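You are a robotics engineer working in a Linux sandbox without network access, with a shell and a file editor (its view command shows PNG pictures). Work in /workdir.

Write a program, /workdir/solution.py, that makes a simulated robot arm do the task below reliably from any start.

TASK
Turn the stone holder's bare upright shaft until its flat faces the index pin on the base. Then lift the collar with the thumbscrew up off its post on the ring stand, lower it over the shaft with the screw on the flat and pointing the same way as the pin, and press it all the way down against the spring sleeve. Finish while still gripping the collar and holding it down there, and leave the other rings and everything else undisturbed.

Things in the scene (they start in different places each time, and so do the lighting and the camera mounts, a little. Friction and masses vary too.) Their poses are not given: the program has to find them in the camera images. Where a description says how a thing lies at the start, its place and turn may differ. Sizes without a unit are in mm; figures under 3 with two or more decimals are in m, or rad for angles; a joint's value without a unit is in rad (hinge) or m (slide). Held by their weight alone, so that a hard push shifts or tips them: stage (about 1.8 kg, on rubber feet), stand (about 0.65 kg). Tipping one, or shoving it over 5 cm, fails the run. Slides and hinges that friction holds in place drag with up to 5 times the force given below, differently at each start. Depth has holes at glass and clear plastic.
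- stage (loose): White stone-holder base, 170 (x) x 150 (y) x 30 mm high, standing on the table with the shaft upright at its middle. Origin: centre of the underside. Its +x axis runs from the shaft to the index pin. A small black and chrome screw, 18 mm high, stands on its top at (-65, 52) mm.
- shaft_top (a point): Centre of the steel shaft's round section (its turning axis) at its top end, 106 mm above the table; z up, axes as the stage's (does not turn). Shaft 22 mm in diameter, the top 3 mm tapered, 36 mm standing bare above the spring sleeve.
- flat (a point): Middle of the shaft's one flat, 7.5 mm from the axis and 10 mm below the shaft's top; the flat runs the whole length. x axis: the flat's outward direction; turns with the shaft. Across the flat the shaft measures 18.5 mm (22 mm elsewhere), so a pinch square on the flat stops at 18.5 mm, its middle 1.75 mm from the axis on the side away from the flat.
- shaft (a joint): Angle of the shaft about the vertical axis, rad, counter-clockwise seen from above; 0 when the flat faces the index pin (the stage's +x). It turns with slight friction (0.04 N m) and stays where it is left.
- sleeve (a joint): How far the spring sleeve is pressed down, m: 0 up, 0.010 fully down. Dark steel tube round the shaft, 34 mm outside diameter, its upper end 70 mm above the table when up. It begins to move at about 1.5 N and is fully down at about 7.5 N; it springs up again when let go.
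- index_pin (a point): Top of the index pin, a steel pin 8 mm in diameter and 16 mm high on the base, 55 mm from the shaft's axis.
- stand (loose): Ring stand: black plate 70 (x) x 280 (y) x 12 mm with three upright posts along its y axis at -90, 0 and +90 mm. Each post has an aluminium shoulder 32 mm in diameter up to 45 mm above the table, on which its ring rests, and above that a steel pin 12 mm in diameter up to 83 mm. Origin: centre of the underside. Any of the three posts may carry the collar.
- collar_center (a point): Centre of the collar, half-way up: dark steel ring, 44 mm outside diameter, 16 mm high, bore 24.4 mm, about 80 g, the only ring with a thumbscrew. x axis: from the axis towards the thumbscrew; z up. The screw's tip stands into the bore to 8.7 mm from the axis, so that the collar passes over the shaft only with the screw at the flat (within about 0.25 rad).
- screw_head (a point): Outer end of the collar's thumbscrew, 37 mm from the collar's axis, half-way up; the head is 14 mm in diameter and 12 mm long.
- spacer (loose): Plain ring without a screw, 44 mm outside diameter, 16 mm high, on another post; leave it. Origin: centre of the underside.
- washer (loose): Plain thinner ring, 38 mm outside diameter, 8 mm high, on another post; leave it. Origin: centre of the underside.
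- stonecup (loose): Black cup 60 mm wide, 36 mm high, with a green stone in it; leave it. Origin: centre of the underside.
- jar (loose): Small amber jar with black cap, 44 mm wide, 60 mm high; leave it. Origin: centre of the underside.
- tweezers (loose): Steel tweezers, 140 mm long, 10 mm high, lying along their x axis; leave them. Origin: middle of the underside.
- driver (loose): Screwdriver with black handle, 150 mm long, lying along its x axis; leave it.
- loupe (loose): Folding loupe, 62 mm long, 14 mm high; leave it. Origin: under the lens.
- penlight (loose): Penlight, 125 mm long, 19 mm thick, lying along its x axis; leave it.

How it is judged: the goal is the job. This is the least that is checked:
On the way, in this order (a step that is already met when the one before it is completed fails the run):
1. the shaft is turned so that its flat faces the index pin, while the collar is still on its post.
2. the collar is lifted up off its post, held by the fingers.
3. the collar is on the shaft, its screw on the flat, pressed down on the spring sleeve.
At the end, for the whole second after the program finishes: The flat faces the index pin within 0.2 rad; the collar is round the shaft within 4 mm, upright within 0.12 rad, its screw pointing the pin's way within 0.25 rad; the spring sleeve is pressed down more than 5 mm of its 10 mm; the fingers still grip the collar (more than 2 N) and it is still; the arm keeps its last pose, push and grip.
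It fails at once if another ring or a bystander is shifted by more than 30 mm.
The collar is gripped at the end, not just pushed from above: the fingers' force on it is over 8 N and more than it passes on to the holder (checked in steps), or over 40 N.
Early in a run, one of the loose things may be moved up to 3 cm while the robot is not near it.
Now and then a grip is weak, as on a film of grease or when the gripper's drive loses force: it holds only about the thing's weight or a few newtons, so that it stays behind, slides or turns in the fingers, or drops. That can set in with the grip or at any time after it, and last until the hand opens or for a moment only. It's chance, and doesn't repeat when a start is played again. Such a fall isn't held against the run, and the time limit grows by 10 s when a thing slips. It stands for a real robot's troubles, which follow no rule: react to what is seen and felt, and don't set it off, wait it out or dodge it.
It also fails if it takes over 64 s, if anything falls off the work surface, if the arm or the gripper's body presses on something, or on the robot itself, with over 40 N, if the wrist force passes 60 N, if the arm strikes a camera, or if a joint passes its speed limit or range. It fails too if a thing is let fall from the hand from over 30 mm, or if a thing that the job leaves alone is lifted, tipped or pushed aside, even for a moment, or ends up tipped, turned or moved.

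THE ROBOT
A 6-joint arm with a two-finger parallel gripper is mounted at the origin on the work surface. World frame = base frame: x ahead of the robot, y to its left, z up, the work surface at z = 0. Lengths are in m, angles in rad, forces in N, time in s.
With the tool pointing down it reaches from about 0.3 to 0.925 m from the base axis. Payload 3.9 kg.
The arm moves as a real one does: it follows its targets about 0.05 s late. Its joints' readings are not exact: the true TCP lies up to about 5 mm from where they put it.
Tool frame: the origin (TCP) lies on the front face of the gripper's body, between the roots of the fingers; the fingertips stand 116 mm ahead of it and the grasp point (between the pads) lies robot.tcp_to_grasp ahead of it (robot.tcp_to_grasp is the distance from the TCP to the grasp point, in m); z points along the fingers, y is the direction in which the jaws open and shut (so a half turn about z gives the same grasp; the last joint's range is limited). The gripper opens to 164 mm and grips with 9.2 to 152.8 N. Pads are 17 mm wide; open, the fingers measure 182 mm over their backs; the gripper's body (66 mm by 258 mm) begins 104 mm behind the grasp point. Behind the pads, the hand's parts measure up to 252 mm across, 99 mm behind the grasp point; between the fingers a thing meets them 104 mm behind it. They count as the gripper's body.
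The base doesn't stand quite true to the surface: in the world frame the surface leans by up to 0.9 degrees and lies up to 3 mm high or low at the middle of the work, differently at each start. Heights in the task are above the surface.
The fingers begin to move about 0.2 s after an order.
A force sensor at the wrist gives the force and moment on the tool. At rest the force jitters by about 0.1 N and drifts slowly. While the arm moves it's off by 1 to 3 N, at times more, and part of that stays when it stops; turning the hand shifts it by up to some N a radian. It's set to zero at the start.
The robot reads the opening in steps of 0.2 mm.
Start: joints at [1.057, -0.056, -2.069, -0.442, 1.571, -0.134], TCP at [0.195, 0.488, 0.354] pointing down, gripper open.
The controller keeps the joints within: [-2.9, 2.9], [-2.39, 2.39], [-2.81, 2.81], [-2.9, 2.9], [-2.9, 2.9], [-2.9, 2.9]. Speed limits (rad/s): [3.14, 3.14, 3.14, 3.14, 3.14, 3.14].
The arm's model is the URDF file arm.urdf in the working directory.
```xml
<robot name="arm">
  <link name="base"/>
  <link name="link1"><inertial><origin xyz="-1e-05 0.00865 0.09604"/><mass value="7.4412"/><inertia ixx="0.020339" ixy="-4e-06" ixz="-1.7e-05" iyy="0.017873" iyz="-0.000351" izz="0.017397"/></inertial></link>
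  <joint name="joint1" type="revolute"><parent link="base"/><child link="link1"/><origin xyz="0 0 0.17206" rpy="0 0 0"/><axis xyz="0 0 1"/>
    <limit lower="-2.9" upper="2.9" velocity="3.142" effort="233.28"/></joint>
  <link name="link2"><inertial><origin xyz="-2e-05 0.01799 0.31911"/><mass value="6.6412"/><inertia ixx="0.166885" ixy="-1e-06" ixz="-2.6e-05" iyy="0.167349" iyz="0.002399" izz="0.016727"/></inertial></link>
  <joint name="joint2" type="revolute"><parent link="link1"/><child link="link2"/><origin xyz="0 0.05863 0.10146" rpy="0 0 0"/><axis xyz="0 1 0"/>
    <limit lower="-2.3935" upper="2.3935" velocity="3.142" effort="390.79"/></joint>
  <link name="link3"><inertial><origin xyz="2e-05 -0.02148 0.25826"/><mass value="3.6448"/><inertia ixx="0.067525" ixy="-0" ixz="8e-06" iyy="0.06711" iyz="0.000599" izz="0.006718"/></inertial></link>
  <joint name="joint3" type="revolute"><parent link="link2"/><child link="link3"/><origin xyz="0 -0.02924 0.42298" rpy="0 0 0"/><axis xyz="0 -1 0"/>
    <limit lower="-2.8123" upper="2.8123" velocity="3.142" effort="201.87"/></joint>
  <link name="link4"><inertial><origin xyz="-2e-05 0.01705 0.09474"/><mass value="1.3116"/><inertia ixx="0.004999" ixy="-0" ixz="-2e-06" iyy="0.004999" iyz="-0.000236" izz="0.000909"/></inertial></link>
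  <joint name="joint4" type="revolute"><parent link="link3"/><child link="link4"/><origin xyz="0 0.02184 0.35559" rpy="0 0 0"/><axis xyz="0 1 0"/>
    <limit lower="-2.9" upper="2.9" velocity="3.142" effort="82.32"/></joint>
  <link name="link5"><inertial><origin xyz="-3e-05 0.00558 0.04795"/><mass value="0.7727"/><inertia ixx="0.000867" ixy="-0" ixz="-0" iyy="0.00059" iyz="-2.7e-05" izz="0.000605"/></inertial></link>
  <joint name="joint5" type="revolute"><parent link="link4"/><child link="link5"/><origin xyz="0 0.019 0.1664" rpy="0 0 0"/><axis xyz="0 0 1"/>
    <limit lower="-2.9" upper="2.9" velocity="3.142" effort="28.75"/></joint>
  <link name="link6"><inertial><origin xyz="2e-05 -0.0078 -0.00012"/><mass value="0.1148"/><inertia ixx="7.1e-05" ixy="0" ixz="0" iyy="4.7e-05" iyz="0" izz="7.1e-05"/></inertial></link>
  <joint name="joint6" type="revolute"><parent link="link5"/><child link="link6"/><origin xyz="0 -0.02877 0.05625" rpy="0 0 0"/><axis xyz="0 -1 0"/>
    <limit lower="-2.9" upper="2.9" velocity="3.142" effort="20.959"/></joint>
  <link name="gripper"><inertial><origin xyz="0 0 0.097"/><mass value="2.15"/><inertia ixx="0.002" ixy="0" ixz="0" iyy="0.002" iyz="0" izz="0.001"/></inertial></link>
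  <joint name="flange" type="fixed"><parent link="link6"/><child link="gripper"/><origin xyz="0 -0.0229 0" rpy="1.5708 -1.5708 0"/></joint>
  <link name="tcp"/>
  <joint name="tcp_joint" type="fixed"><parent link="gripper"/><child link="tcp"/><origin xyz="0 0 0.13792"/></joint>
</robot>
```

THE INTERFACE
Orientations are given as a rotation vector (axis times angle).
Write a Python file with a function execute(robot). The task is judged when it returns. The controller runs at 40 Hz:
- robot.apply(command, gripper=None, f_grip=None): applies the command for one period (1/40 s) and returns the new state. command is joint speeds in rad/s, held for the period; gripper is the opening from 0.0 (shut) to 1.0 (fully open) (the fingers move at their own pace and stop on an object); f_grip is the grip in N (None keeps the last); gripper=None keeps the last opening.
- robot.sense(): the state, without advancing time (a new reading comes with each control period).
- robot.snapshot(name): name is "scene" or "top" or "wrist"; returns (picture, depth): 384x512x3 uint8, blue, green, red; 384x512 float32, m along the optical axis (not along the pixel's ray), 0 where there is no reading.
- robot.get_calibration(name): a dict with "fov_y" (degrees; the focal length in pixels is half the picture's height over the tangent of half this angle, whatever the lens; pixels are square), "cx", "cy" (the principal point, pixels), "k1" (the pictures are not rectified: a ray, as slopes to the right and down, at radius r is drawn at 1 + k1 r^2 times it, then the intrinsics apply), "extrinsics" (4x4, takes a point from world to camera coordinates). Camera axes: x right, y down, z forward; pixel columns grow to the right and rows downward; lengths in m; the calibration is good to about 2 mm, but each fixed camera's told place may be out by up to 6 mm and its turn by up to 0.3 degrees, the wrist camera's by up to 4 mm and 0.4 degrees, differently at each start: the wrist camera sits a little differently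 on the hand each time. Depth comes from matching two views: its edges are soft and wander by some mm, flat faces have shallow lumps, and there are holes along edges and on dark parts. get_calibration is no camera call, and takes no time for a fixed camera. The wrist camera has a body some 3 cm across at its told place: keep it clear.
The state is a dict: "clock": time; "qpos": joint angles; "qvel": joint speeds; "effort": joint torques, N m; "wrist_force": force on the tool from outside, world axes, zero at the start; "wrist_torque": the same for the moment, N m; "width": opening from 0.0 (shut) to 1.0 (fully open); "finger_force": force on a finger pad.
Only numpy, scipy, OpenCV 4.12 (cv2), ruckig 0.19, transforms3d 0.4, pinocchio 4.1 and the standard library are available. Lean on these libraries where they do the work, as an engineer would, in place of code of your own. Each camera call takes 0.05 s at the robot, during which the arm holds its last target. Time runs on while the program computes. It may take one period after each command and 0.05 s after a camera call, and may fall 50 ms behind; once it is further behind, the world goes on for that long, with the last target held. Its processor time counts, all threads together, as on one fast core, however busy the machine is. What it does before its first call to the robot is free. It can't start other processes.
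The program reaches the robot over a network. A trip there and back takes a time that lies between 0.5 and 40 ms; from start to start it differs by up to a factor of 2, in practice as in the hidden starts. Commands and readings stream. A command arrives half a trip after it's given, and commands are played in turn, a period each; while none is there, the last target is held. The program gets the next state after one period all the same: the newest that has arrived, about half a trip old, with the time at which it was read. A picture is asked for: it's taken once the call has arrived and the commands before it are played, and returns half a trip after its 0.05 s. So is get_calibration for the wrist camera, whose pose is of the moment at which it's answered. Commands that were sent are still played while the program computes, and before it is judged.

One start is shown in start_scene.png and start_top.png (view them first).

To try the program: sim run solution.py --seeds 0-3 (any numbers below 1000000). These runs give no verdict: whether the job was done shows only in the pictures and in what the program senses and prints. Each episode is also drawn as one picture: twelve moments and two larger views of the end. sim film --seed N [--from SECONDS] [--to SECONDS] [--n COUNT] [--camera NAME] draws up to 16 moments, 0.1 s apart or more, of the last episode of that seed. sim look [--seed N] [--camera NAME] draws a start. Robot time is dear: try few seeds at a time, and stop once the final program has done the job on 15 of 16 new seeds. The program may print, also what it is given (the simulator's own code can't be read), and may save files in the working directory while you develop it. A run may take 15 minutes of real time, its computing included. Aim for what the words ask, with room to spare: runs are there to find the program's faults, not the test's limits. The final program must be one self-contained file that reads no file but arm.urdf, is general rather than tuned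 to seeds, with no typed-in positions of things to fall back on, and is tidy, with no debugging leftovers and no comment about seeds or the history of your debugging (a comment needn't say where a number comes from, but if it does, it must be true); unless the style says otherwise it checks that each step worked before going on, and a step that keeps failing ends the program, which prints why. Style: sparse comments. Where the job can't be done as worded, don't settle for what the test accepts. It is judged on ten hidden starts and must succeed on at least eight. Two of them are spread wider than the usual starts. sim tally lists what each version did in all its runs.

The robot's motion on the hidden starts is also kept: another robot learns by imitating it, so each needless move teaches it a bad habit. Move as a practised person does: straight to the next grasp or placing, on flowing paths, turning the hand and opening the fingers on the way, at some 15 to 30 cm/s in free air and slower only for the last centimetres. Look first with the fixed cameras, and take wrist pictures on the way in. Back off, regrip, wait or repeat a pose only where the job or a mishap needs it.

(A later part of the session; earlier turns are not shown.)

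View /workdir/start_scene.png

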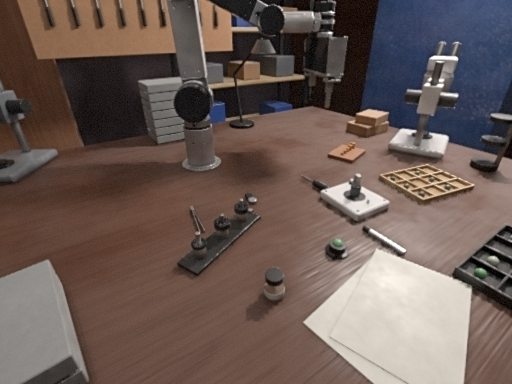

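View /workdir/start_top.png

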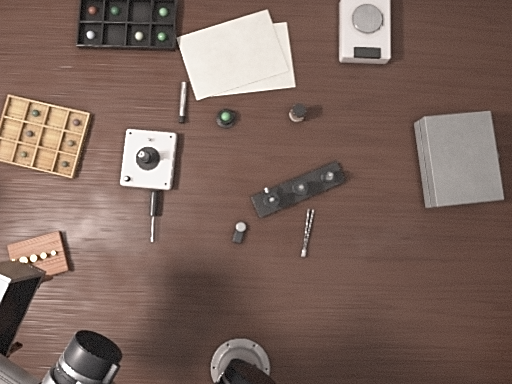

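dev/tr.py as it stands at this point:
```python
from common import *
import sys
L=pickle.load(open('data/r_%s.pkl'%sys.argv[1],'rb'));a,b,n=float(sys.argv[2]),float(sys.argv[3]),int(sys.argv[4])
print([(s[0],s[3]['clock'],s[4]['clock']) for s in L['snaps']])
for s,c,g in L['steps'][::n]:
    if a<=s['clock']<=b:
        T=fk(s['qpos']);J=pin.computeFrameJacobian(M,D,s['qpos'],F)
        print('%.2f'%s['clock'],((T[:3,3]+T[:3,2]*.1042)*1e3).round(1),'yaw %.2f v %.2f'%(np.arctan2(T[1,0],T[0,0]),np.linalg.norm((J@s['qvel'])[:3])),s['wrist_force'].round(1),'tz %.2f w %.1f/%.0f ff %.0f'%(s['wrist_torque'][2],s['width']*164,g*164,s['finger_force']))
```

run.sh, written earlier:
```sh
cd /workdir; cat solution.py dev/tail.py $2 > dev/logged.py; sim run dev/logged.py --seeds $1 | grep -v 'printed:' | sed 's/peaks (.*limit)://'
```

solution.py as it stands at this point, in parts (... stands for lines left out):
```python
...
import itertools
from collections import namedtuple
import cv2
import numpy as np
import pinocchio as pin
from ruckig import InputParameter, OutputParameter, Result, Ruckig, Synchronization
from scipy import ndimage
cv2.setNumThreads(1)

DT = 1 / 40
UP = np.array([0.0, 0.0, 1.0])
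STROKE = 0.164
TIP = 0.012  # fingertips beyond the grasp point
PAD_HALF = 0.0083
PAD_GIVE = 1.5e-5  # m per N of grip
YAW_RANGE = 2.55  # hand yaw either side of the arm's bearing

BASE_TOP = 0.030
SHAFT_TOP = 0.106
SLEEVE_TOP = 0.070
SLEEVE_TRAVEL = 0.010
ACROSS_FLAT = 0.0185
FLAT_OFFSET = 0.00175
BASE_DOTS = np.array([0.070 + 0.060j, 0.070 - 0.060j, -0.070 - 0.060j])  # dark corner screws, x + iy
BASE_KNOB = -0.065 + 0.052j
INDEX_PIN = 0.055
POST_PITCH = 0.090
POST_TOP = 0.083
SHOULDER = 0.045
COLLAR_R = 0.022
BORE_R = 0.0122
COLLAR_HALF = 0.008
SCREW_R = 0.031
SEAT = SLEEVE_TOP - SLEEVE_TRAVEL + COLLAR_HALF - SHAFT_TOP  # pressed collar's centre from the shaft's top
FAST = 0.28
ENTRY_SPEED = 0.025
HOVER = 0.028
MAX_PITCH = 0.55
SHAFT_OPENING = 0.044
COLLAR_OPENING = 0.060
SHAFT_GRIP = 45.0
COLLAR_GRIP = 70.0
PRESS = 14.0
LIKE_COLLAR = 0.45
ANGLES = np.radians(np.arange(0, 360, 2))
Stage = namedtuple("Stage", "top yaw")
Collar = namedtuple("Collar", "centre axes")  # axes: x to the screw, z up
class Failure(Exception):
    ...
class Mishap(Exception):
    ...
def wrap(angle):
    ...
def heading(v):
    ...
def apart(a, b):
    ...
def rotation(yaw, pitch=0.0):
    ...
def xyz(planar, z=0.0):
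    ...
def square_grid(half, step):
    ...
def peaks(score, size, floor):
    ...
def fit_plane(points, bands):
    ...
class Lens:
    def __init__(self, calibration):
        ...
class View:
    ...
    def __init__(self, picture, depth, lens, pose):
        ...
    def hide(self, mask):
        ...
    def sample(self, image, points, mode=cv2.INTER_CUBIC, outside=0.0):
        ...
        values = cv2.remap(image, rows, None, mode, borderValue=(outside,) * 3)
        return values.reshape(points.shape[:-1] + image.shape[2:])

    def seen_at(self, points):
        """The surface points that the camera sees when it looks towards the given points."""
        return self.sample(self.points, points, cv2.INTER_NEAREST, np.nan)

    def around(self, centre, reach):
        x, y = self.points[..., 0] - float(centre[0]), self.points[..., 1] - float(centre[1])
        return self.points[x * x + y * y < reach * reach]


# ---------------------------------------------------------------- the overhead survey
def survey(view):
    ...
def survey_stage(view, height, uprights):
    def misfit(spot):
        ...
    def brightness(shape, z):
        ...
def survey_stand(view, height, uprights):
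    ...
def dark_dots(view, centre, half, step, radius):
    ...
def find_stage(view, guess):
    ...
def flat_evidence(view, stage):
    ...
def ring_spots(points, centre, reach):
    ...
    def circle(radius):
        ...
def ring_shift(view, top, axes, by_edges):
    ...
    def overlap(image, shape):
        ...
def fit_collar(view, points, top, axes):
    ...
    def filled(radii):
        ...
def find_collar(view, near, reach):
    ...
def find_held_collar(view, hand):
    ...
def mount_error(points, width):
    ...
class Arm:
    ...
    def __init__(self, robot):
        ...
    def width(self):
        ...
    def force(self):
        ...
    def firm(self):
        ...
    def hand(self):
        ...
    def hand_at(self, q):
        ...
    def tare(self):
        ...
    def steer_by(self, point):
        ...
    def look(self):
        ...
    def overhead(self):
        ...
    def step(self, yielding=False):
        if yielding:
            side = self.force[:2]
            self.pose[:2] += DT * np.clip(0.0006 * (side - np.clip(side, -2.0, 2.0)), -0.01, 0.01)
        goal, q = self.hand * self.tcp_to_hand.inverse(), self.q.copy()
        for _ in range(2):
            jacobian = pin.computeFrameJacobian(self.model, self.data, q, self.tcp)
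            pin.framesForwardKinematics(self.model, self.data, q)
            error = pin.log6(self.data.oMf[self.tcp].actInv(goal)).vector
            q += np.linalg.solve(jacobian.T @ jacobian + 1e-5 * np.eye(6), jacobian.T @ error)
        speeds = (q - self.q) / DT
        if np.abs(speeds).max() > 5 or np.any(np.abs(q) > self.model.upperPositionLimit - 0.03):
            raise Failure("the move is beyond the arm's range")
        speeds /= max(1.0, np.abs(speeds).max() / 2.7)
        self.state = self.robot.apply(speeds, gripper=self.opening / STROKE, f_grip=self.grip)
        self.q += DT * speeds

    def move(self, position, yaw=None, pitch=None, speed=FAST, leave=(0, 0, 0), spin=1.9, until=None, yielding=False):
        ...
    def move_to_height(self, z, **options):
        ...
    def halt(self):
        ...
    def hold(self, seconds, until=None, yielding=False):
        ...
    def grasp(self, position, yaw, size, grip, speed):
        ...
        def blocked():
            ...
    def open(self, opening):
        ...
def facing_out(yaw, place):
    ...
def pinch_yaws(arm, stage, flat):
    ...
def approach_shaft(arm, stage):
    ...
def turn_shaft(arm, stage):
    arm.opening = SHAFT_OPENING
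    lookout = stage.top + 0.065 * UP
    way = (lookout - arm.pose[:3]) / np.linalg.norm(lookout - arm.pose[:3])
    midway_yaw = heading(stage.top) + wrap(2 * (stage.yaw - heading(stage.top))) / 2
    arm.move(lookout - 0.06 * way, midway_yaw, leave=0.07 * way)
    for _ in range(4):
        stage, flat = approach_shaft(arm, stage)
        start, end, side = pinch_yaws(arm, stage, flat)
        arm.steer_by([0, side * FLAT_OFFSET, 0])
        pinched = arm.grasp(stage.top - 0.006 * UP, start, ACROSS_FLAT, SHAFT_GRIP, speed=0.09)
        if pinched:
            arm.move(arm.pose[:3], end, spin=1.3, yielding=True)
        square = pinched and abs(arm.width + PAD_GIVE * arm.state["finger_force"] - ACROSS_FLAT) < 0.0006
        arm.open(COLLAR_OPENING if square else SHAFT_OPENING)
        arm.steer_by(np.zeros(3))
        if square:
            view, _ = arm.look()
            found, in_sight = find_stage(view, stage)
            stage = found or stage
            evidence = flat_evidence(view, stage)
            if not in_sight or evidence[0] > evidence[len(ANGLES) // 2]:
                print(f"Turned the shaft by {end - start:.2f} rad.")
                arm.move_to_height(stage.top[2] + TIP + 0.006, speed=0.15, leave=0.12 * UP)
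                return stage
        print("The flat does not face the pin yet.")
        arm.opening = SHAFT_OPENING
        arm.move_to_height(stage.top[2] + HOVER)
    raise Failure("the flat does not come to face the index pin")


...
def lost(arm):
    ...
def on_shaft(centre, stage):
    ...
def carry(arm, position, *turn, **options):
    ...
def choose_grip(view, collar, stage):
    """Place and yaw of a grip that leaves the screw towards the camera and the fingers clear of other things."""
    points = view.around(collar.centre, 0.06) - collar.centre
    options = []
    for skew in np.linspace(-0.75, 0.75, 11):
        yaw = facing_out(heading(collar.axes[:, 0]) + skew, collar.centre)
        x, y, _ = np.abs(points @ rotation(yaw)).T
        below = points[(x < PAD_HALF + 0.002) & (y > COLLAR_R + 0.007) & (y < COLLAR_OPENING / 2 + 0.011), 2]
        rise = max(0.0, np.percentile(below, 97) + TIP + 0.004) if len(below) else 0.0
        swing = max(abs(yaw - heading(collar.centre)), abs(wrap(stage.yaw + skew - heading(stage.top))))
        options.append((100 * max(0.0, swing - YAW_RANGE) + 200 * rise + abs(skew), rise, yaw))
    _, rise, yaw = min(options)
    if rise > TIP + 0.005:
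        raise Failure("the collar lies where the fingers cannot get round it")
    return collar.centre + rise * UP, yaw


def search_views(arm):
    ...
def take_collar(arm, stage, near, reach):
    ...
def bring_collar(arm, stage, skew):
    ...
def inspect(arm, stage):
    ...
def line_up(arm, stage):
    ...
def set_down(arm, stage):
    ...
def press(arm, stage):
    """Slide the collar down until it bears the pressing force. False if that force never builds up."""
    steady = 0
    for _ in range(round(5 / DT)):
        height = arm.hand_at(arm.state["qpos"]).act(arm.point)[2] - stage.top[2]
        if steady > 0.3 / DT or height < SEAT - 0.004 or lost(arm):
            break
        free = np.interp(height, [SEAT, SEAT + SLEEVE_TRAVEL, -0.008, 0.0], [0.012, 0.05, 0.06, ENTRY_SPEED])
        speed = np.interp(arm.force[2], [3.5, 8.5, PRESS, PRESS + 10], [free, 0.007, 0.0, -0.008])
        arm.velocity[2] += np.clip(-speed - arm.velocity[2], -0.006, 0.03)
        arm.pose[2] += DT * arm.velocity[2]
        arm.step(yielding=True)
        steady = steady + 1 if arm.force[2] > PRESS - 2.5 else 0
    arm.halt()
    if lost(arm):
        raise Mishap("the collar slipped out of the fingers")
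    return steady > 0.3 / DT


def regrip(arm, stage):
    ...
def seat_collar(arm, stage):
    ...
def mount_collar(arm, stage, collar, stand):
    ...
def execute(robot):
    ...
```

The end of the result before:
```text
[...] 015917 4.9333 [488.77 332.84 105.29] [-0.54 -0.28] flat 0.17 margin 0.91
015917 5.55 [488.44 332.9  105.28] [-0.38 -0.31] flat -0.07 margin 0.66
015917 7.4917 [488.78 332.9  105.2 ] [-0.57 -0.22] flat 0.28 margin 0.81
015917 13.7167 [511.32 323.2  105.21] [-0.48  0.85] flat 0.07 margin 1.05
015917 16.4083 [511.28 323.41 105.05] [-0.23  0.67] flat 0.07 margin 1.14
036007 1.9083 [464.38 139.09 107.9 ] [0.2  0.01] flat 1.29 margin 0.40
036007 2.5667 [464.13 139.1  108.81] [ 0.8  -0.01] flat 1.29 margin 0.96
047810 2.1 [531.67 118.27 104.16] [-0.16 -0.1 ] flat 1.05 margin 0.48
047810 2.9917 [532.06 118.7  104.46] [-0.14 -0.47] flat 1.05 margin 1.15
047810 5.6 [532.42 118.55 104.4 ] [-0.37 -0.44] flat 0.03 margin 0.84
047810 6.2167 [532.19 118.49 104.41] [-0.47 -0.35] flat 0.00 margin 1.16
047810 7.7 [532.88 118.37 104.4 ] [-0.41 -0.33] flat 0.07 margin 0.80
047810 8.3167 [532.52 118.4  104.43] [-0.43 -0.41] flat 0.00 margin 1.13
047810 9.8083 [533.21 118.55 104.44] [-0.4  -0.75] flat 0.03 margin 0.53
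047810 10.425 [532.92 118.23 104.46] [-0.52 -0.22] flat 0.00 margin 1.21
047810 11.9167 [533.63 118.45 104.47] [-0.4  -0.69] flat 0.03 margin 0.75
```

```bash
cd /workdir; bash dev/run.sh 0-3
```

```text
seed 0: ran (15.72 s)
   {'wrist_N': 20.48, 'joint_speed': 0.68}
    Turned the shaft by -1.29 rad.
    Collar 0.1 mm above its seat, screw 0.00 rad off the pin, push 12 N, grip 70 N.
    Done: holding the collar down on the sleeve.
    log 036007 end 13.3 after 1 s: F [-0.2 -2.  10.5] grip 70
seed 1: ran (17.02 s)
   {'wrist_N': 13.91, 'joint_speed': 0.49}
    Turned the shaft by -0.80 rad.
    Collar -0.1 mm above its seat, screw 0.03 rad off the pin, push 16 N, grip 70 N.
    Done: holding the collar down on the sleeve.
    log 015917 end 14.6 after 1 s: F [-3.2 -1.4 13.7] grip 70
seed 2: ran (15.2 s)
   {'wrist_N': 16.68, 'joint_speed': 0.7}
    Turned the shaft by -1.05 rad.
    Collar -0.0 mm above its seat, screw -0.00 rad off the pin, push 13 N, grip 70 N.
    Done: holding the collar down on the sleeve.
    log 047810 end 12.8 after 1 s: F [-1.7  0.3 11.3] grip 70
seed 3: ran (14.97 s)
   {'wrist_N': 12.97, 'joint_speed': 0.64}
    Turned the shaft by -1.12 rad.
    Collar -0.1 mm above its seat, screw 0.00 rad off the pin, push 14 N, grip 70 N.
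    Done: holding the collar down on the sleeve.
    log 025425 end 12.5 after 1 s: F [-2.5 -1.3 12.2] grip 70
seed 0 drawn, picture: /workdir/pics/film_17_0.png
seed 1 drawn, picture: /workdir/pics/film_17_1.png
seed 2 drawn, picture: /workdir/pics/film_17_2.png
seed 3 drawn, picture: /workdir/pics/film_17_3.png
4 run
```

```bash
cd /workdir; python dev/tr.py 036007 9.6 13.5 2; python dev/tr.py 047810 9.6 13 3
```

View /workdir/pics/film_17_0.png

```text
[('wrist', 0.0083, 0.075), ('top', 0.075, 0.1417), ('wrist', 1.8417, 1.9083), ('wrist', 2.5333, 2.5917), ('wrist', 5.1167, 5.1833), ('wrist', 7.3083, 7.375), ('wrist', 10.475, 10.5417), ('wrist', 13.2167, 13.2833), ('wrist', 14.2833, 14.35), ('scene', 14.35, 14.4167)]
9.62 [569.9 -19.7 121.9] yaw -0.01 v 0.23 [ 2.8 -2.5 -0.3] tz -0.00 w 43.8/34 ff 70
9.68 [562.7  -9.9 122.8] yaw -0.04 v 0.26 [ 1.6 -2.8  0.4] tz -0.00 w 43.8/34 ff 70
9.72 [555.6   1.2 123.9] yaw -0.07 v 0.27 [ 0.  -1.1 -1.9] tz -0.00 w 43.8/34 ff 70
9.78 [548.5  12.7 124.9] yaw -0.10 v 0.27 [ 0.8 -0.3 -1.1] tz -0.01 w 43.8/34 ff 70
9.82 [541.5  24.2 126. ] yaw -0.14 v 0.27 [ 1.3 -0.3 -1. ] tz 0.00 w 43.8/34 ff 70
9.88 [534.5  35.7 127.1] yaw -0.17 v 0.27 [-0.3 -0.4 -0.4] tz -0.01 w 43.8/34 ff 70
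9.93 [527.5  47.1 128.2] yaw -0.20 v 0.27 [-0.1  0.1 -2. ] tz -0.00 w 43.8/34 ff 70
9.97 [520.6  58.6 129.4] yaw -0.23 v 0.27 [-1.8  0.4 -1.3] tz -0.01 w 43.8/34 ff 70
10.03 [513.8  70.  130.6] yaw -0.26 v 0.27 [ 0.3  1.6 -2.7] tz 0.00 w 43.8/34 ff 70
10.07 [506.9  81.4 131.8] yaw -0.29 v 0.27 [ 0.5  0.9 -1.3] tz -0.00 w 43.8/34 ff 70
10.12 [499.9  92.8 132.9] yaw -0.33 v 0.27 [ 1.   0.3 -1.9] tz -0.00 w 43.8/34 ff 70
10.18 [492.9 104.1 133.9] yaw -0.36 v 0.26 [-0.2  1.1 -0.7] tz -0.00 w 43.8/34 ff 70
10.22 [485.8 114.6 135. ] yaw -0.39 v 0.24 [-1.6  2.  -0.3] tz -0.00 w 43.8/34 ff 70
10.28 [479.  123.5 136.1] yaw -0.42 v 0.21 [-1.6  0.5 -0.7] tz -0.01 w 43.8/34 ff 70
10.32 [472.9 130.2 137.1] yaw -0.45 v 0.16 [-0.4  1.3 -0.9] tz 0.00 w 43.8/34 ff 70
10.38 [468.5 134.6 138.1] yaw -0.47 v 0.10 [-1.7  1.1 -1.2] tz -0.02 w 43.8/34 ff 70
10.43 [466.2 137.  138.9] yaw -0.48 v 0.04 [-0.8  0.8  0.3] tz -0.02 w 43.8/34 ff 70
10.47 [465.4 137.7 138.6] yaw -0.48 v 0.02 [ 0.3  0.1 -1. ] tz -0.01 w 43.8/34 ff 70
10.59 [465.  137.7 137.3] yaw -0.48 v 0.01 [ 0.3 -0.6  0.1] tz -0.01 w 43.8/34 ff 70
10.64 [465.2 137.8 136.5] yaw -0.48 v 0.02 [ 0.8 -1.3  0.2] tz -0.01 w 43.8/34 ff 70
10.69 [465.4 137.2 134.9] yaw -0.49 v 0.05 [1.2 0.5 0.3] tz -0.01 w 43.8/34 ff 70
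10.74 [465.6 135.2 132.9] yaw -0.48 v 0.07 [ 0.7  0.1 -0.4] tz -0.01 w 43.8/34 ff 70
10.79 [465.8 131.9 130.8] yaw -0.48 v 0.08 [-0.8 -1.4 -0.4] tz -0.01 w 43.8/34 ff 70
10.84 [466.  128.2 128.9] yaw -0.48 v 0.08 [ 0.1 -1.5 -1.3] tz -0.00 w 43.8/34 ff 70
10.89 [466.3 124.9 127. ] yaw -0.48 v 0.06 [ 0.9 -2.4 -0.7] tz -0.00 w 43.8/34 ff 70
10.94 [466.7 123.  125.2] yaw -0.48 v 0.04 [ 0.7 -2.3 -1.4] tz -0.01 w 43.8/34 ff 70
10.99 [466.9 122.3 123.5] yaw -0.48 v 0.03 [ 0.8 -1.3 -1.5] tz -0.00 w 43.8/34 ff 70
11.04 [467.  122.2 122.2] yaw -0.48 v 0.02 [ 0.6 -0.9 -0.7] tz -0.02 w 43.8/34 ff 70
11.09 [467.  122.2 121. ] yaw -0.48 v 0.03 [ 0.4 -1.3 -0.9] tz -0.01 w 43.8/34 ff 70
11.14 [467.  122.2 119.7] yaw -0.48 v 0.02 [-0.4 -0.9 -0.5] tz -0.00 w 43.8/34 ff 70
11.19 [467.1 122.2 118.5] yaw -0.48 v 0.03 [-0.1 -0.5 -1.1] tz -0.00 w 43.8/34 ff 70
11.24 [467.1 122.2 117.3] yaw -0.48 v 0.03 [ 0.1 -0.7 -0.9] tz -0.00 w 43.8/34 ff 70
11.29 [467.1 122.3 116. ] yaw -0.48 v 0.02 [-0.2 -1.1 -0.9] tz -0.01 w 43.8/34 ff 70
11.34 [467.1 122.3 114.8] yaw -0.48 v 0.02 [ 0.  -0.6 -1.1] tz -0.01 w 43.8/34 ff 70
11.39 [467.  122.3 113.5] yaw -0.48 v 0.02 [ 0.3 -0.8 -0.6] tz -0.01 w 43.8/34 ff 70
11.44 [467.1 122.3 112.2] yaw -0.48 v 0.03 [ 0.4 -1.2 -1.4] tz -0.01 w 43.8/34 ff 70
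11.49 [467.  122.3 111. ] yaw -0.48 v 0.02 [ 0.2 -0.5 -1.5] tz 0.00 w 43.8/34 ff 70
11.54 [467.1 122.3 109.7] yaw -0.48 v 0.02 [ 0.6 -1.  -1. ] tz -0.00 w 43.8/34 ff 70
11.59 [467.1 122.3 108.5] yaw -0.48 v 0.03 [ 0.3 -0.4 -0.4] tz -0.00 w 43.8/34 ff 70
11.64 [467.  122.3 107.2] yaw -0.48 v 0.03 [ 0.2 -1.   0.2] tz -0.02 w 43.8/34 ff 70
11.69 [467.1 122.3 105.9] yaw -0.48 v 0.03 [ 0.3 -1.3  0.1] tz -0.01 w 43.8/34 ff 70
11.74 [467.1 122.3 104.5] yaw -0.48 v 0.03 [ 0.9 -1.7 -0.3] tz -0.00 w 43.8/34 ff 70
11.79 [467.1 122.3 102.7] yaw -0.48 v 0.04 [ 0.5 -0.9 -0.4] tz -0.02 w 43.8/34 ff 70
11.84 [467.1 122.3 100.6] yaw -0.48 v 0.05 [ 0.3 -1.4 -0.3] tz -0.02 w 43.8/34 ff 70
11.89 [467.1 122.3  98.1] yaw -0.48 v 0.05 [ 0.9 -1.5 -0.6] tz -0.02 w 43.8/34 ff 70
11.94 [467.1 122.3  95.2] yaw -0.48 v 0.06 [ 1.3 -0.9 -0.7] tz -0.00 w 43.8/34 ff 70
11.99 [467.1 122.3  92.1] yaw -0.48 v 0.06 [ 0.5 -0.9 -1. ] tz -0.00 w 43.8/34 ff 70
12.04 [467.  122.3  89.2] yaw -0.48 v 0.06 [ 0.2 -0.9 -1.2] tz -0.01 w 43.8/34 ff 70
12.09 [467.  122.3  86.3] yaw -0.48 v 0.05 [ 0.9 -0.6 -0.8] tz -0.00 w 43.8/34 ff 70
12.14 [467.  122.3  83.6] yaw -0.48 v 0.05 [ 0.9 -1.  -1.1] tz -0.01 w 43.8/34 ff 70
12.19 [467.  122.3  81. ] yaw -0.48 v 0.05 [ 0.5 -1.1 -0.9] tz -0.01 w 43.8/34 ff 70
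12.24 [467.1 122.3  78.5] yaw -0.48 v 0.05 [-0.1 -0.4  2.1] tz -0.01 w 43.8/34 ff 70
12.29 [467.3 122.4  76.2] yaw -0.48 v 0.04 [-0.4 -0.7  3. ] tz -0.01 w 43.8/34 ff 70
12.34 [467.4 122.4  74.2] yaw -0.48 v 0.04 [-0.6 -0.7  4.5] tz -0.01 w 43.8/34 ff 70
12.39 [467.4 122.4  72.7] yaw -0.48 v 0.02 [-1.2 -1.1  4.7] tz -0.01 w 43.8/34 ff 70
12.44 [467.4 122.4  71.7] yaw -0.48 v 0.02 [-1.4 -1.1  5.9] tz -0.02 w 43.8/34 ff 70
12.49 [467.4 122.4  71.1] yaw -0.48 v 0.01 [-1.2 -1.   6.5] tz -0.02 w 43.8/34 ff 70
12.54 [467.4 122.5  70.7] yaw -0.48 v 0.01 [-1.5 -1.3  6.9] tz -0.02 w 43.8/34 ff 70
12.59 [467.5 122.4  70.3] yaw -0.48 v 0.00 [-3.5 -1.8 10.9] tz -0.00 w 43.8/34 ff 70
12.64 [467.6 122.5  70.2] yaw -0.48 v 0.00 [-8.9 -2.4 18.7] tz 0.00 w 43.8/34 ff 70
12.69 [467.6 122.5  70.2] yaw -0.48 v 0.00 [-8.2 -3.  19.5] tz -0.00 w 43.8/34 ff 70
12.74 [467.6 122.5  70.2] yaw -0.48 v 0.00 [-5.2 -2.6 14.6] tz -0.00 w 43.8/34 ff 70
12.79 [467.5 122.5  70.4] yaw -0.48 v 0.00 [-1.  -1.3  8.2] tz -0.01 w 43.8/34 ff 70
12.84 [467.4 122.5  70.4] yaw -0.48 v 0.00 [ 0.7 -1.4  7.5] tz -0.00 w 43.8/34 ff 70
12.89 [467.4 122.5  70.4] yaw -0.48 v 0.00 [ 0.2 -1.7  9.1] tz -0.01 w 43.8/34 ff 70
12.94 [467.5 122.5  70.2] yaw -0.48 v 0.00 [-3.5 -2.6 14.4] tz -0.01 w 43.8/34 ff 70
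12.99 [467.6 122.5  70.2] yaw -0.48 v 0.00 [-5.2 -3.1 17.2] tz -0.02 w 43.8/34 ff 70
13.04 [467.5 122.5  70.2] yaw -0.48 v 0.00 [-4.5 -2.9 17.3] tz -0.01 w 43.8/34 ff 70
13.09 [467.5 122.5  70.2] yaw -0.48 v 0.00 [-3.4 -2.6 14.5] tz -0.01 w 43.8/34 ff 70
13.14 [467.5 122.5  70.3] yaw -0.48 v 0.00 [-1.2 -2.3 11.2] tz -0.01 w 43.8/34 ff 70
13.19 [467.5 122.5  70.3] yaw -0.48 v 0.00 [-0.2 -1.9 10.3] tz 0.00 w 43.8/34 ff 70
13.31 [467.5 122.5  70.3] yaw -0.48 v 0.00 [-0.  -2.  10.5] tz -0.02 w 43.8/0 ff 70
13.36 [467.4 122.5  70.3] yaw -0.48 v 0.00 [-0.2 -1.9 10.5] tz -0.01 w 43.8/0 ff 70
13.41 [467.4 122.5  70.3] yaw -0.48 v 0.00 [-0.1 -2.2 10.5] tz -0.01 w 43.8/0 ff 70
13.46 [467.4 122.5  70.3] yaw -0.48 v 0.00 [-0.1 -2.  10.4] tz -0.01 w 43.8/0 ff 70
[('wrist', 0.0083, 0.0667), ('top', 0.0667, 0.1333), ('wrist', 2.0333, 2.1), ('wrist', 2.925, 2.9917), ('wrist', 5.3417, 5.4), ('wrist', 7.075, 7.1417), ('wrist', 10.3417, 10.4), ('wrist', 12.7, 12.7667), ('wrist', 13.7667, 13.8333), ('scene', 13.8333, 13.8917)]
9.64 [535.2 -27.4 122.3] yaw -0.69 v 0.28 [ 1.1 -2.4 -1.3] tz 0.01 w 43.8/34 ff 70
9.72 [535.1  -6.5 123.7] yaw -0.68 v 0.28 [ 1.6 -1.2 -0.1] tz 0.01 w 43.8/34 ff 70
9.79 [534.1  14.5 124.5] yaw -0.67 v 0.28 [-0.8 -1.5 -1.6] tz 0.01 w 43.8/34 ff 70
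9.87 [533.3  35.4 125.4] yaw -0.65 v 0.28 [-0.8 -0.1 -1.6] tz -0.00 w 43.8/34 ff 70
9.94 [533.1  56.2 126.8] yaw -0.64 v 0.28 [-0.5 -1.5 -2.2] tz 0.00 w 43.8/34 ff 70
10.02 [533.1  76.6 128.8] yaw -0.63 v 0.26 [-1.3  1.9  0.9] tz -0.00 w 43.8/34 ff 70
10.09 [532.9  94.5 130.4] yaw -0.62 v 0.21 [ 0.8  1.  -0.1] tz 0.01 w 43.8/34 ff 70
10.17 [532.7 107.7 131.8] yaw -0.61 v 0.14 [ 0.1  1.3 -0.5] tz 0.02 w 43.8/34 ff 70
10.24 [532.6 115.6 133.1] yaw -0.60 v 0.07 [-0.8  0.7 -0.4] tz 0.01 w 43.8/34 ff 70
10.32 [532.5 118.7 133.6] yaw -0.59 v 0.02 [ 0.3  0.7 -0.8] tz 0.02 w 43.8/34 ff 70
10.45 [533.1 119.  132.9] yaw -0.59 v 0.01 [-0.5 -0.4 -0.5] tz -0.00 w 43.8/34 ff 70
10.53 [533.4 119.  131.6] yaw -0.59 v 0.04 [-0.1 -0.1  0.3] tz -0.01 w 43.8/34 ff 70
10.60 [533.1 118.9 127.7] yaw -0.58 v 0.07 [-0.1 -0.2 -0.3] tz -0.01 w 43.8/34 ff 70
10.68 [532.5 118.8 122.6] yaw -0.56 v 0.06 [ 0.4  0.6 -2. ] tz 0.00 w 43.8/34 ff 70
10.75 [532.  118.7 119.2] yaw -0.56 v 0.03 [-0.1 -0.3 -1.7] tz 0.01 w 43.8/34 ff 70
10.82 [532.1 118.6 117.5] yaw -0.56 v 0.02 [-0.4 -0.7 -0.7] tz 0.01 w 43.8/34 ff 70
10.90 [532.3 118.5 115.8] yaw -0.56 v 0.02 [-0.  -0.5 -0.2] tz -0.00 w 43.8/34 ff 70
10.97 [532.3 118.5 114. ] yaw -0.56 v 0.02 [ 0.1 -0.2 -0.4] tz 0.01 w 43.8/34 ff 70
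11.05 [532.3 118.4 112.1] yaw -0.56 v 0.03 [-0.2 -0.  -0.3] tz 0.00 w 43.8/34 ff 70
11.12 [532.2 118.4 110.2] yaw -0.56 v 0.03 [-0.4  0.  -0.2] tz 0.00 w 43.8/34 ff 70
11.20 [532.3 118.4 108.3] yaw -0.56 v 0.03 [-0.2 -0.  -0.3] tz -0.01 w 43.8/34 ff 70
11.28 [532.2 118.4 106.4] yaw -0.56 v 0.02 [-0.3  0.4 -0. ] tz 0.00 w 43.8/34 ff 70
11.35 [532.2 118.4 104.5] yaw -0.56 v 0.03 [-0.5 -0.5 -1. ] tz -0.01 w 43.8/34 ff 70
11.43 [532.2 118.4 102.7] yaw -0.56 v 0.03 [-0.2  0.  -0.2] tz -0.01 w 43.8/34 ff 70
11.50 [532.3 118.4 100.4] yaw -0.56 v 0.03 [-0.3 -0.5 -0.6] tz 0.01 w 43.8/34 ff 70
11.57 [532.3 118.4  97.5] yaw -0.56 v 0.05 [ 0.1 -0.2 -0.7] tz -0.01 w 43.8/34 ff 70
11.65 [532.3 118.4  93.8] yaw -0.56 v 0.06 [-0.  -0.7 -0.5] tz 0.01 w 43.8/34 ff 70
11.72 [532.2 118.4  89.2] yaw -0.56 v 0.06 [-0.   0.3 -0.2] tz -0.01 w 43.8/34 ff 70
11.80 [532.2 118.4  84.8] yaw -0.56 v 0.06 [-0.5 -0.1 -0.1] tz 0.00 w 43.8/34 ff 70
11.88 [532.2 118.4  80.7] yaw -0.56 v 0.05 [ 0.1 -0.5 -0.5] tz 0.01 w 43.8/34 ff 70
11.95 [532.2 118.4  76.7] yaw -0.56 v 0.05 [ 0.1 -0.2  0.4] tz 0.00 w 43.8/34 ff 70
12.03 [532.5 118.4  73.2] yaw -0.56 v 0.04 [-0.5 -0.5  2.3] tz 0.01 w 43.8/34 ff 70
12.10 [532.6 118.4  70.2] yaw -0.56 v 0.03 [-1.1  0.1  3.6] tz -0.01 w 43.8/34 ff 70
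12.18 [532.7 118.4  68.3] yaw -0.56 v 0.02 [-1.   0.2  4.9] tz -0.01 w 43.8/34 ff 70
12.25 [532.7 118.4  67.2] yaw -0.56 v 0.01 [-0.9 -0.3  5.9] tz 0.00 w 43.8/34 ff 70
12.32 [532.8 118.4  66.6] yaw -0.56 v 0.01 [-1.1 -0.5  6.6] tz 0.01 w 43.8/34 ff 70
12.40 [533.  118.4  66.3] yaw -0.56 v 0.01 [-2.1 -0.4 11.1] tz 0.01 w 43.8/34 ff 70
12.47 [533.3 118.5  66.2] yaw -0.56 v 0.00 [-5.8 -0.1 15.4] tz 0.02 w 43.8/34 ff 70
12.55 [533.3 118.4  66.2] yaw -0.56 v 0.00 [-5.3 -0.2 15.9] tz 0.02 w 43.8/34 ff 70
12.62 [533.3 118.5  66.2] yaw -0.56 v 0.00 [-4.4  0.  15.6] tz 0.01 w 43.8/34 ff 70
12.70 [533.3 118.4  66.2] yaw -0.56 v 0.00 [-2.3 -0.  12. ] tz 0.00 w 43.8/34 ff 70
12.84 [533.2 118.4  66.2] yaw -0.56 v 0.00 [-1.6  0.2 11.4] tz 0.00 w 43.8/0 ff 70
12.92 [533.3 118.4  66.3] yaw -0.56 v 0.00 [-1.8  0.2 11.4] tz 0.00 w 43.8/0 ff 70
12.99 [533.3 118.4  66.2] yaw -0.56 v 0.00 [-1.7  0.1 11.5] tz 0.00 w 43.8/0 ff 70
```

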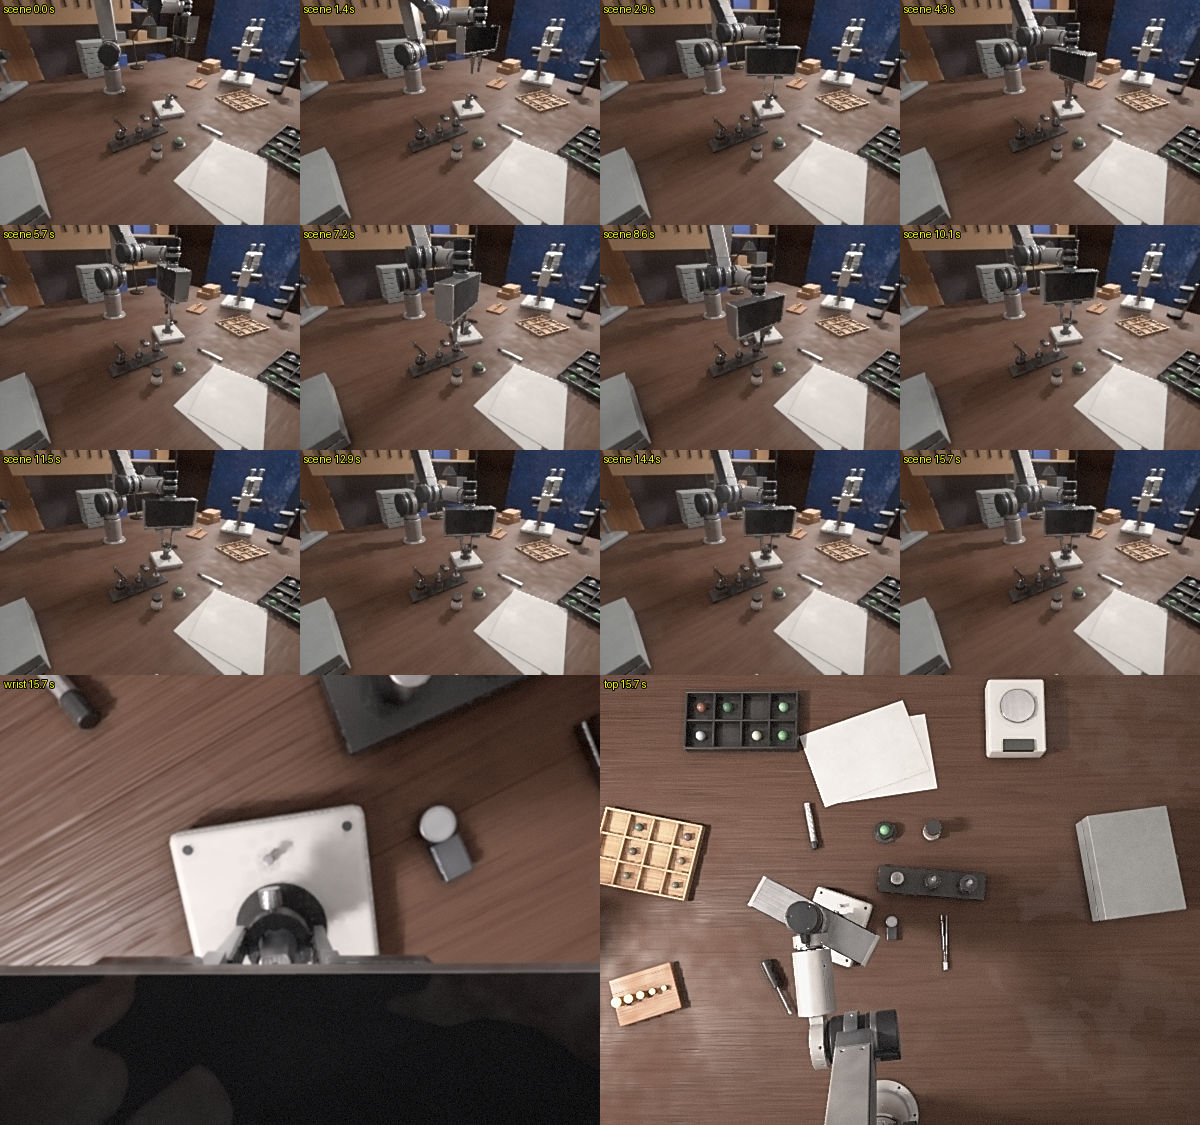

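```bash
cd /workdir; cat > dev/ed.py <<'E'
s=open('/workdir/solution.py').read()
def rep(a,b):
    global s
    assert s.count(a)==1,a
    s=s.replace(a,b);open('/workdir/solution.py','w').write(s)
E
cat > dev/ed2.py <<'E'
from ed import rep
rep("PAD_GIVE = 1.5e-5  # m per N of grip\n","")
rep('''abs(arm.width + PAD_GIVE * arm.state["finger_force"] - ACROSS_FLAT) < 0.0006''','''-0.0015 < arm.width - ACROSS_FLAT < 0.0001  # the pads give a little''')
rep("[3.5, 8.5, PRESS, PRESS + 10], [free, 0.007, 0.0, -0.008]","[3.0, 7.5, PRESS, PRESS + 5, PRESS + 20], [free, 0.003, 0, 0, -0.005]")
rep("[0.012, 0.05, 0.06, ENTRY_SPEED]","[0.006, 0.05, 0.06, ENTRY_SPEED]")
rep("0.0006 * (side - np.clip(side, -2.0, 2.0))","0.0004 * (side - np.clip(side, -2.5, 2.5))")
rep("    points = view.around(collar.centre, 0.06) - collar.centre\n","    points = view.around(collar.centre, 0.06, view.solid()) - collar.centre\n")
rep('''    def around(self, centre, reach):''','''    def solid(self):
        """Pixels away from the soft edges of the depth."""
        depth = cv2.medianBlur(np.nan_to_num(self.local[..., 2]), 3)
        return cv2.morphologyEx(depth, cv2.MORPH_GRADIENT, np.ones((3, 3), np.uint8)) < 0.006

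    def around(self, centre, reach, among=True):''')
rep("self.points[x * x + y * y < reach * reach]","self.points[(x * x + y * y < reach * reach) & among]")
E
python dev/ed2.py
cat > dev/f_drop.py <<'E'
_TAG='d'
_S={}
def _fault(log,g,f):
    n=len(log['steps']);key=int(abs(log['cal']['top']['extrinsics'][0,3])*1e6)
    if 'n0' not in _S and f==COLLAR_GRIP:_S['n0']=n
    when={36007:.35,15917:1.9,47810:1.75,25425:1.15}.get(key,.7+(key%100)/100*1.4)
    if 'n0' in _S and 0<=(n-_S['n0'])/40-when<.3: return .047/.164,f
    return g,f
E
bash dev/run.sh 0-3 dev/f_drop.py
```

```text
seed 0: ran (18.77 s, 0.06 s of it while the program computed)
   {'wrist_N': 13.98, 'joint_speed': 0.68}
    Turned the shaft by -1.29 rad.
    Mishap: the collar slipped out of the fingers.
    Collar 0.1 mm above its seat, screw -0.01 rad off the pin, push 14 N, grip 70 N.
    Done: holding the collar down on the sleeve.
    log 036007d end 16.3 after 1 s: F [-3.9 -1.2 12.5] grip 70
seed 1: ran (25.08 s, 0.12 s of it while the program computed)
   {'wrist_N': 12.31, 'joint_speed': 0.66}
    Turned the shaft by -0.80 rad.
    Mishap: the collar slipped out of the fingers.
    Collar 0.1 mm above its seat, screw -0.01 rad off the pin, push 13 N, grip 70 N.
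    Done: holding the collar down on the sleeve.
    log 015917d end 22.6 after 1 s: F [-3.3 -1.7 12.2] grip 70
seed 2: ran (25.28 s, 0.11 s of it while the program computed)
   {'wrist_N': 45.06, 'joint_speed': 0.7}
    Turned the shaft by -1.05 rad.
    Mishap: the collar slipped out of the fingers.
    Mishap: the fingers missed the collar.
    Mishap: the fingers missed the collar.
    Mishap: the fingers missed the collar.
    Stopped: the collar keeps getting away.
    log 047810d end 22.9 after 1 s: F [-0.3 -0.2  0.2] grip 0
seed 3: ran (13.03 s, 0.07 s of it while the program computed)
   {'wrist_N': 8.16, 'joint_speed': 0.64}
    Turned the shaft by -1.12 rad.
    Mishap: the collar slipped out of the fingers.
    Stopped: the collar lies where the fingers cannot get round it.
    log 025425d end 10.6 after 1 s: F [-0.5 -0.3 -0.9] grip 0
seed 0 drawn, picture: /workdir/pics/film_21_0.png
seed 1 drawn, picture: /workdir/pics/film_21_1.png
seed 2 drawn, picture: /workdir/pics/film_21_2.png
seed 3 drawn, picture: /workdir/pics/film_21_3.png
4 run
```

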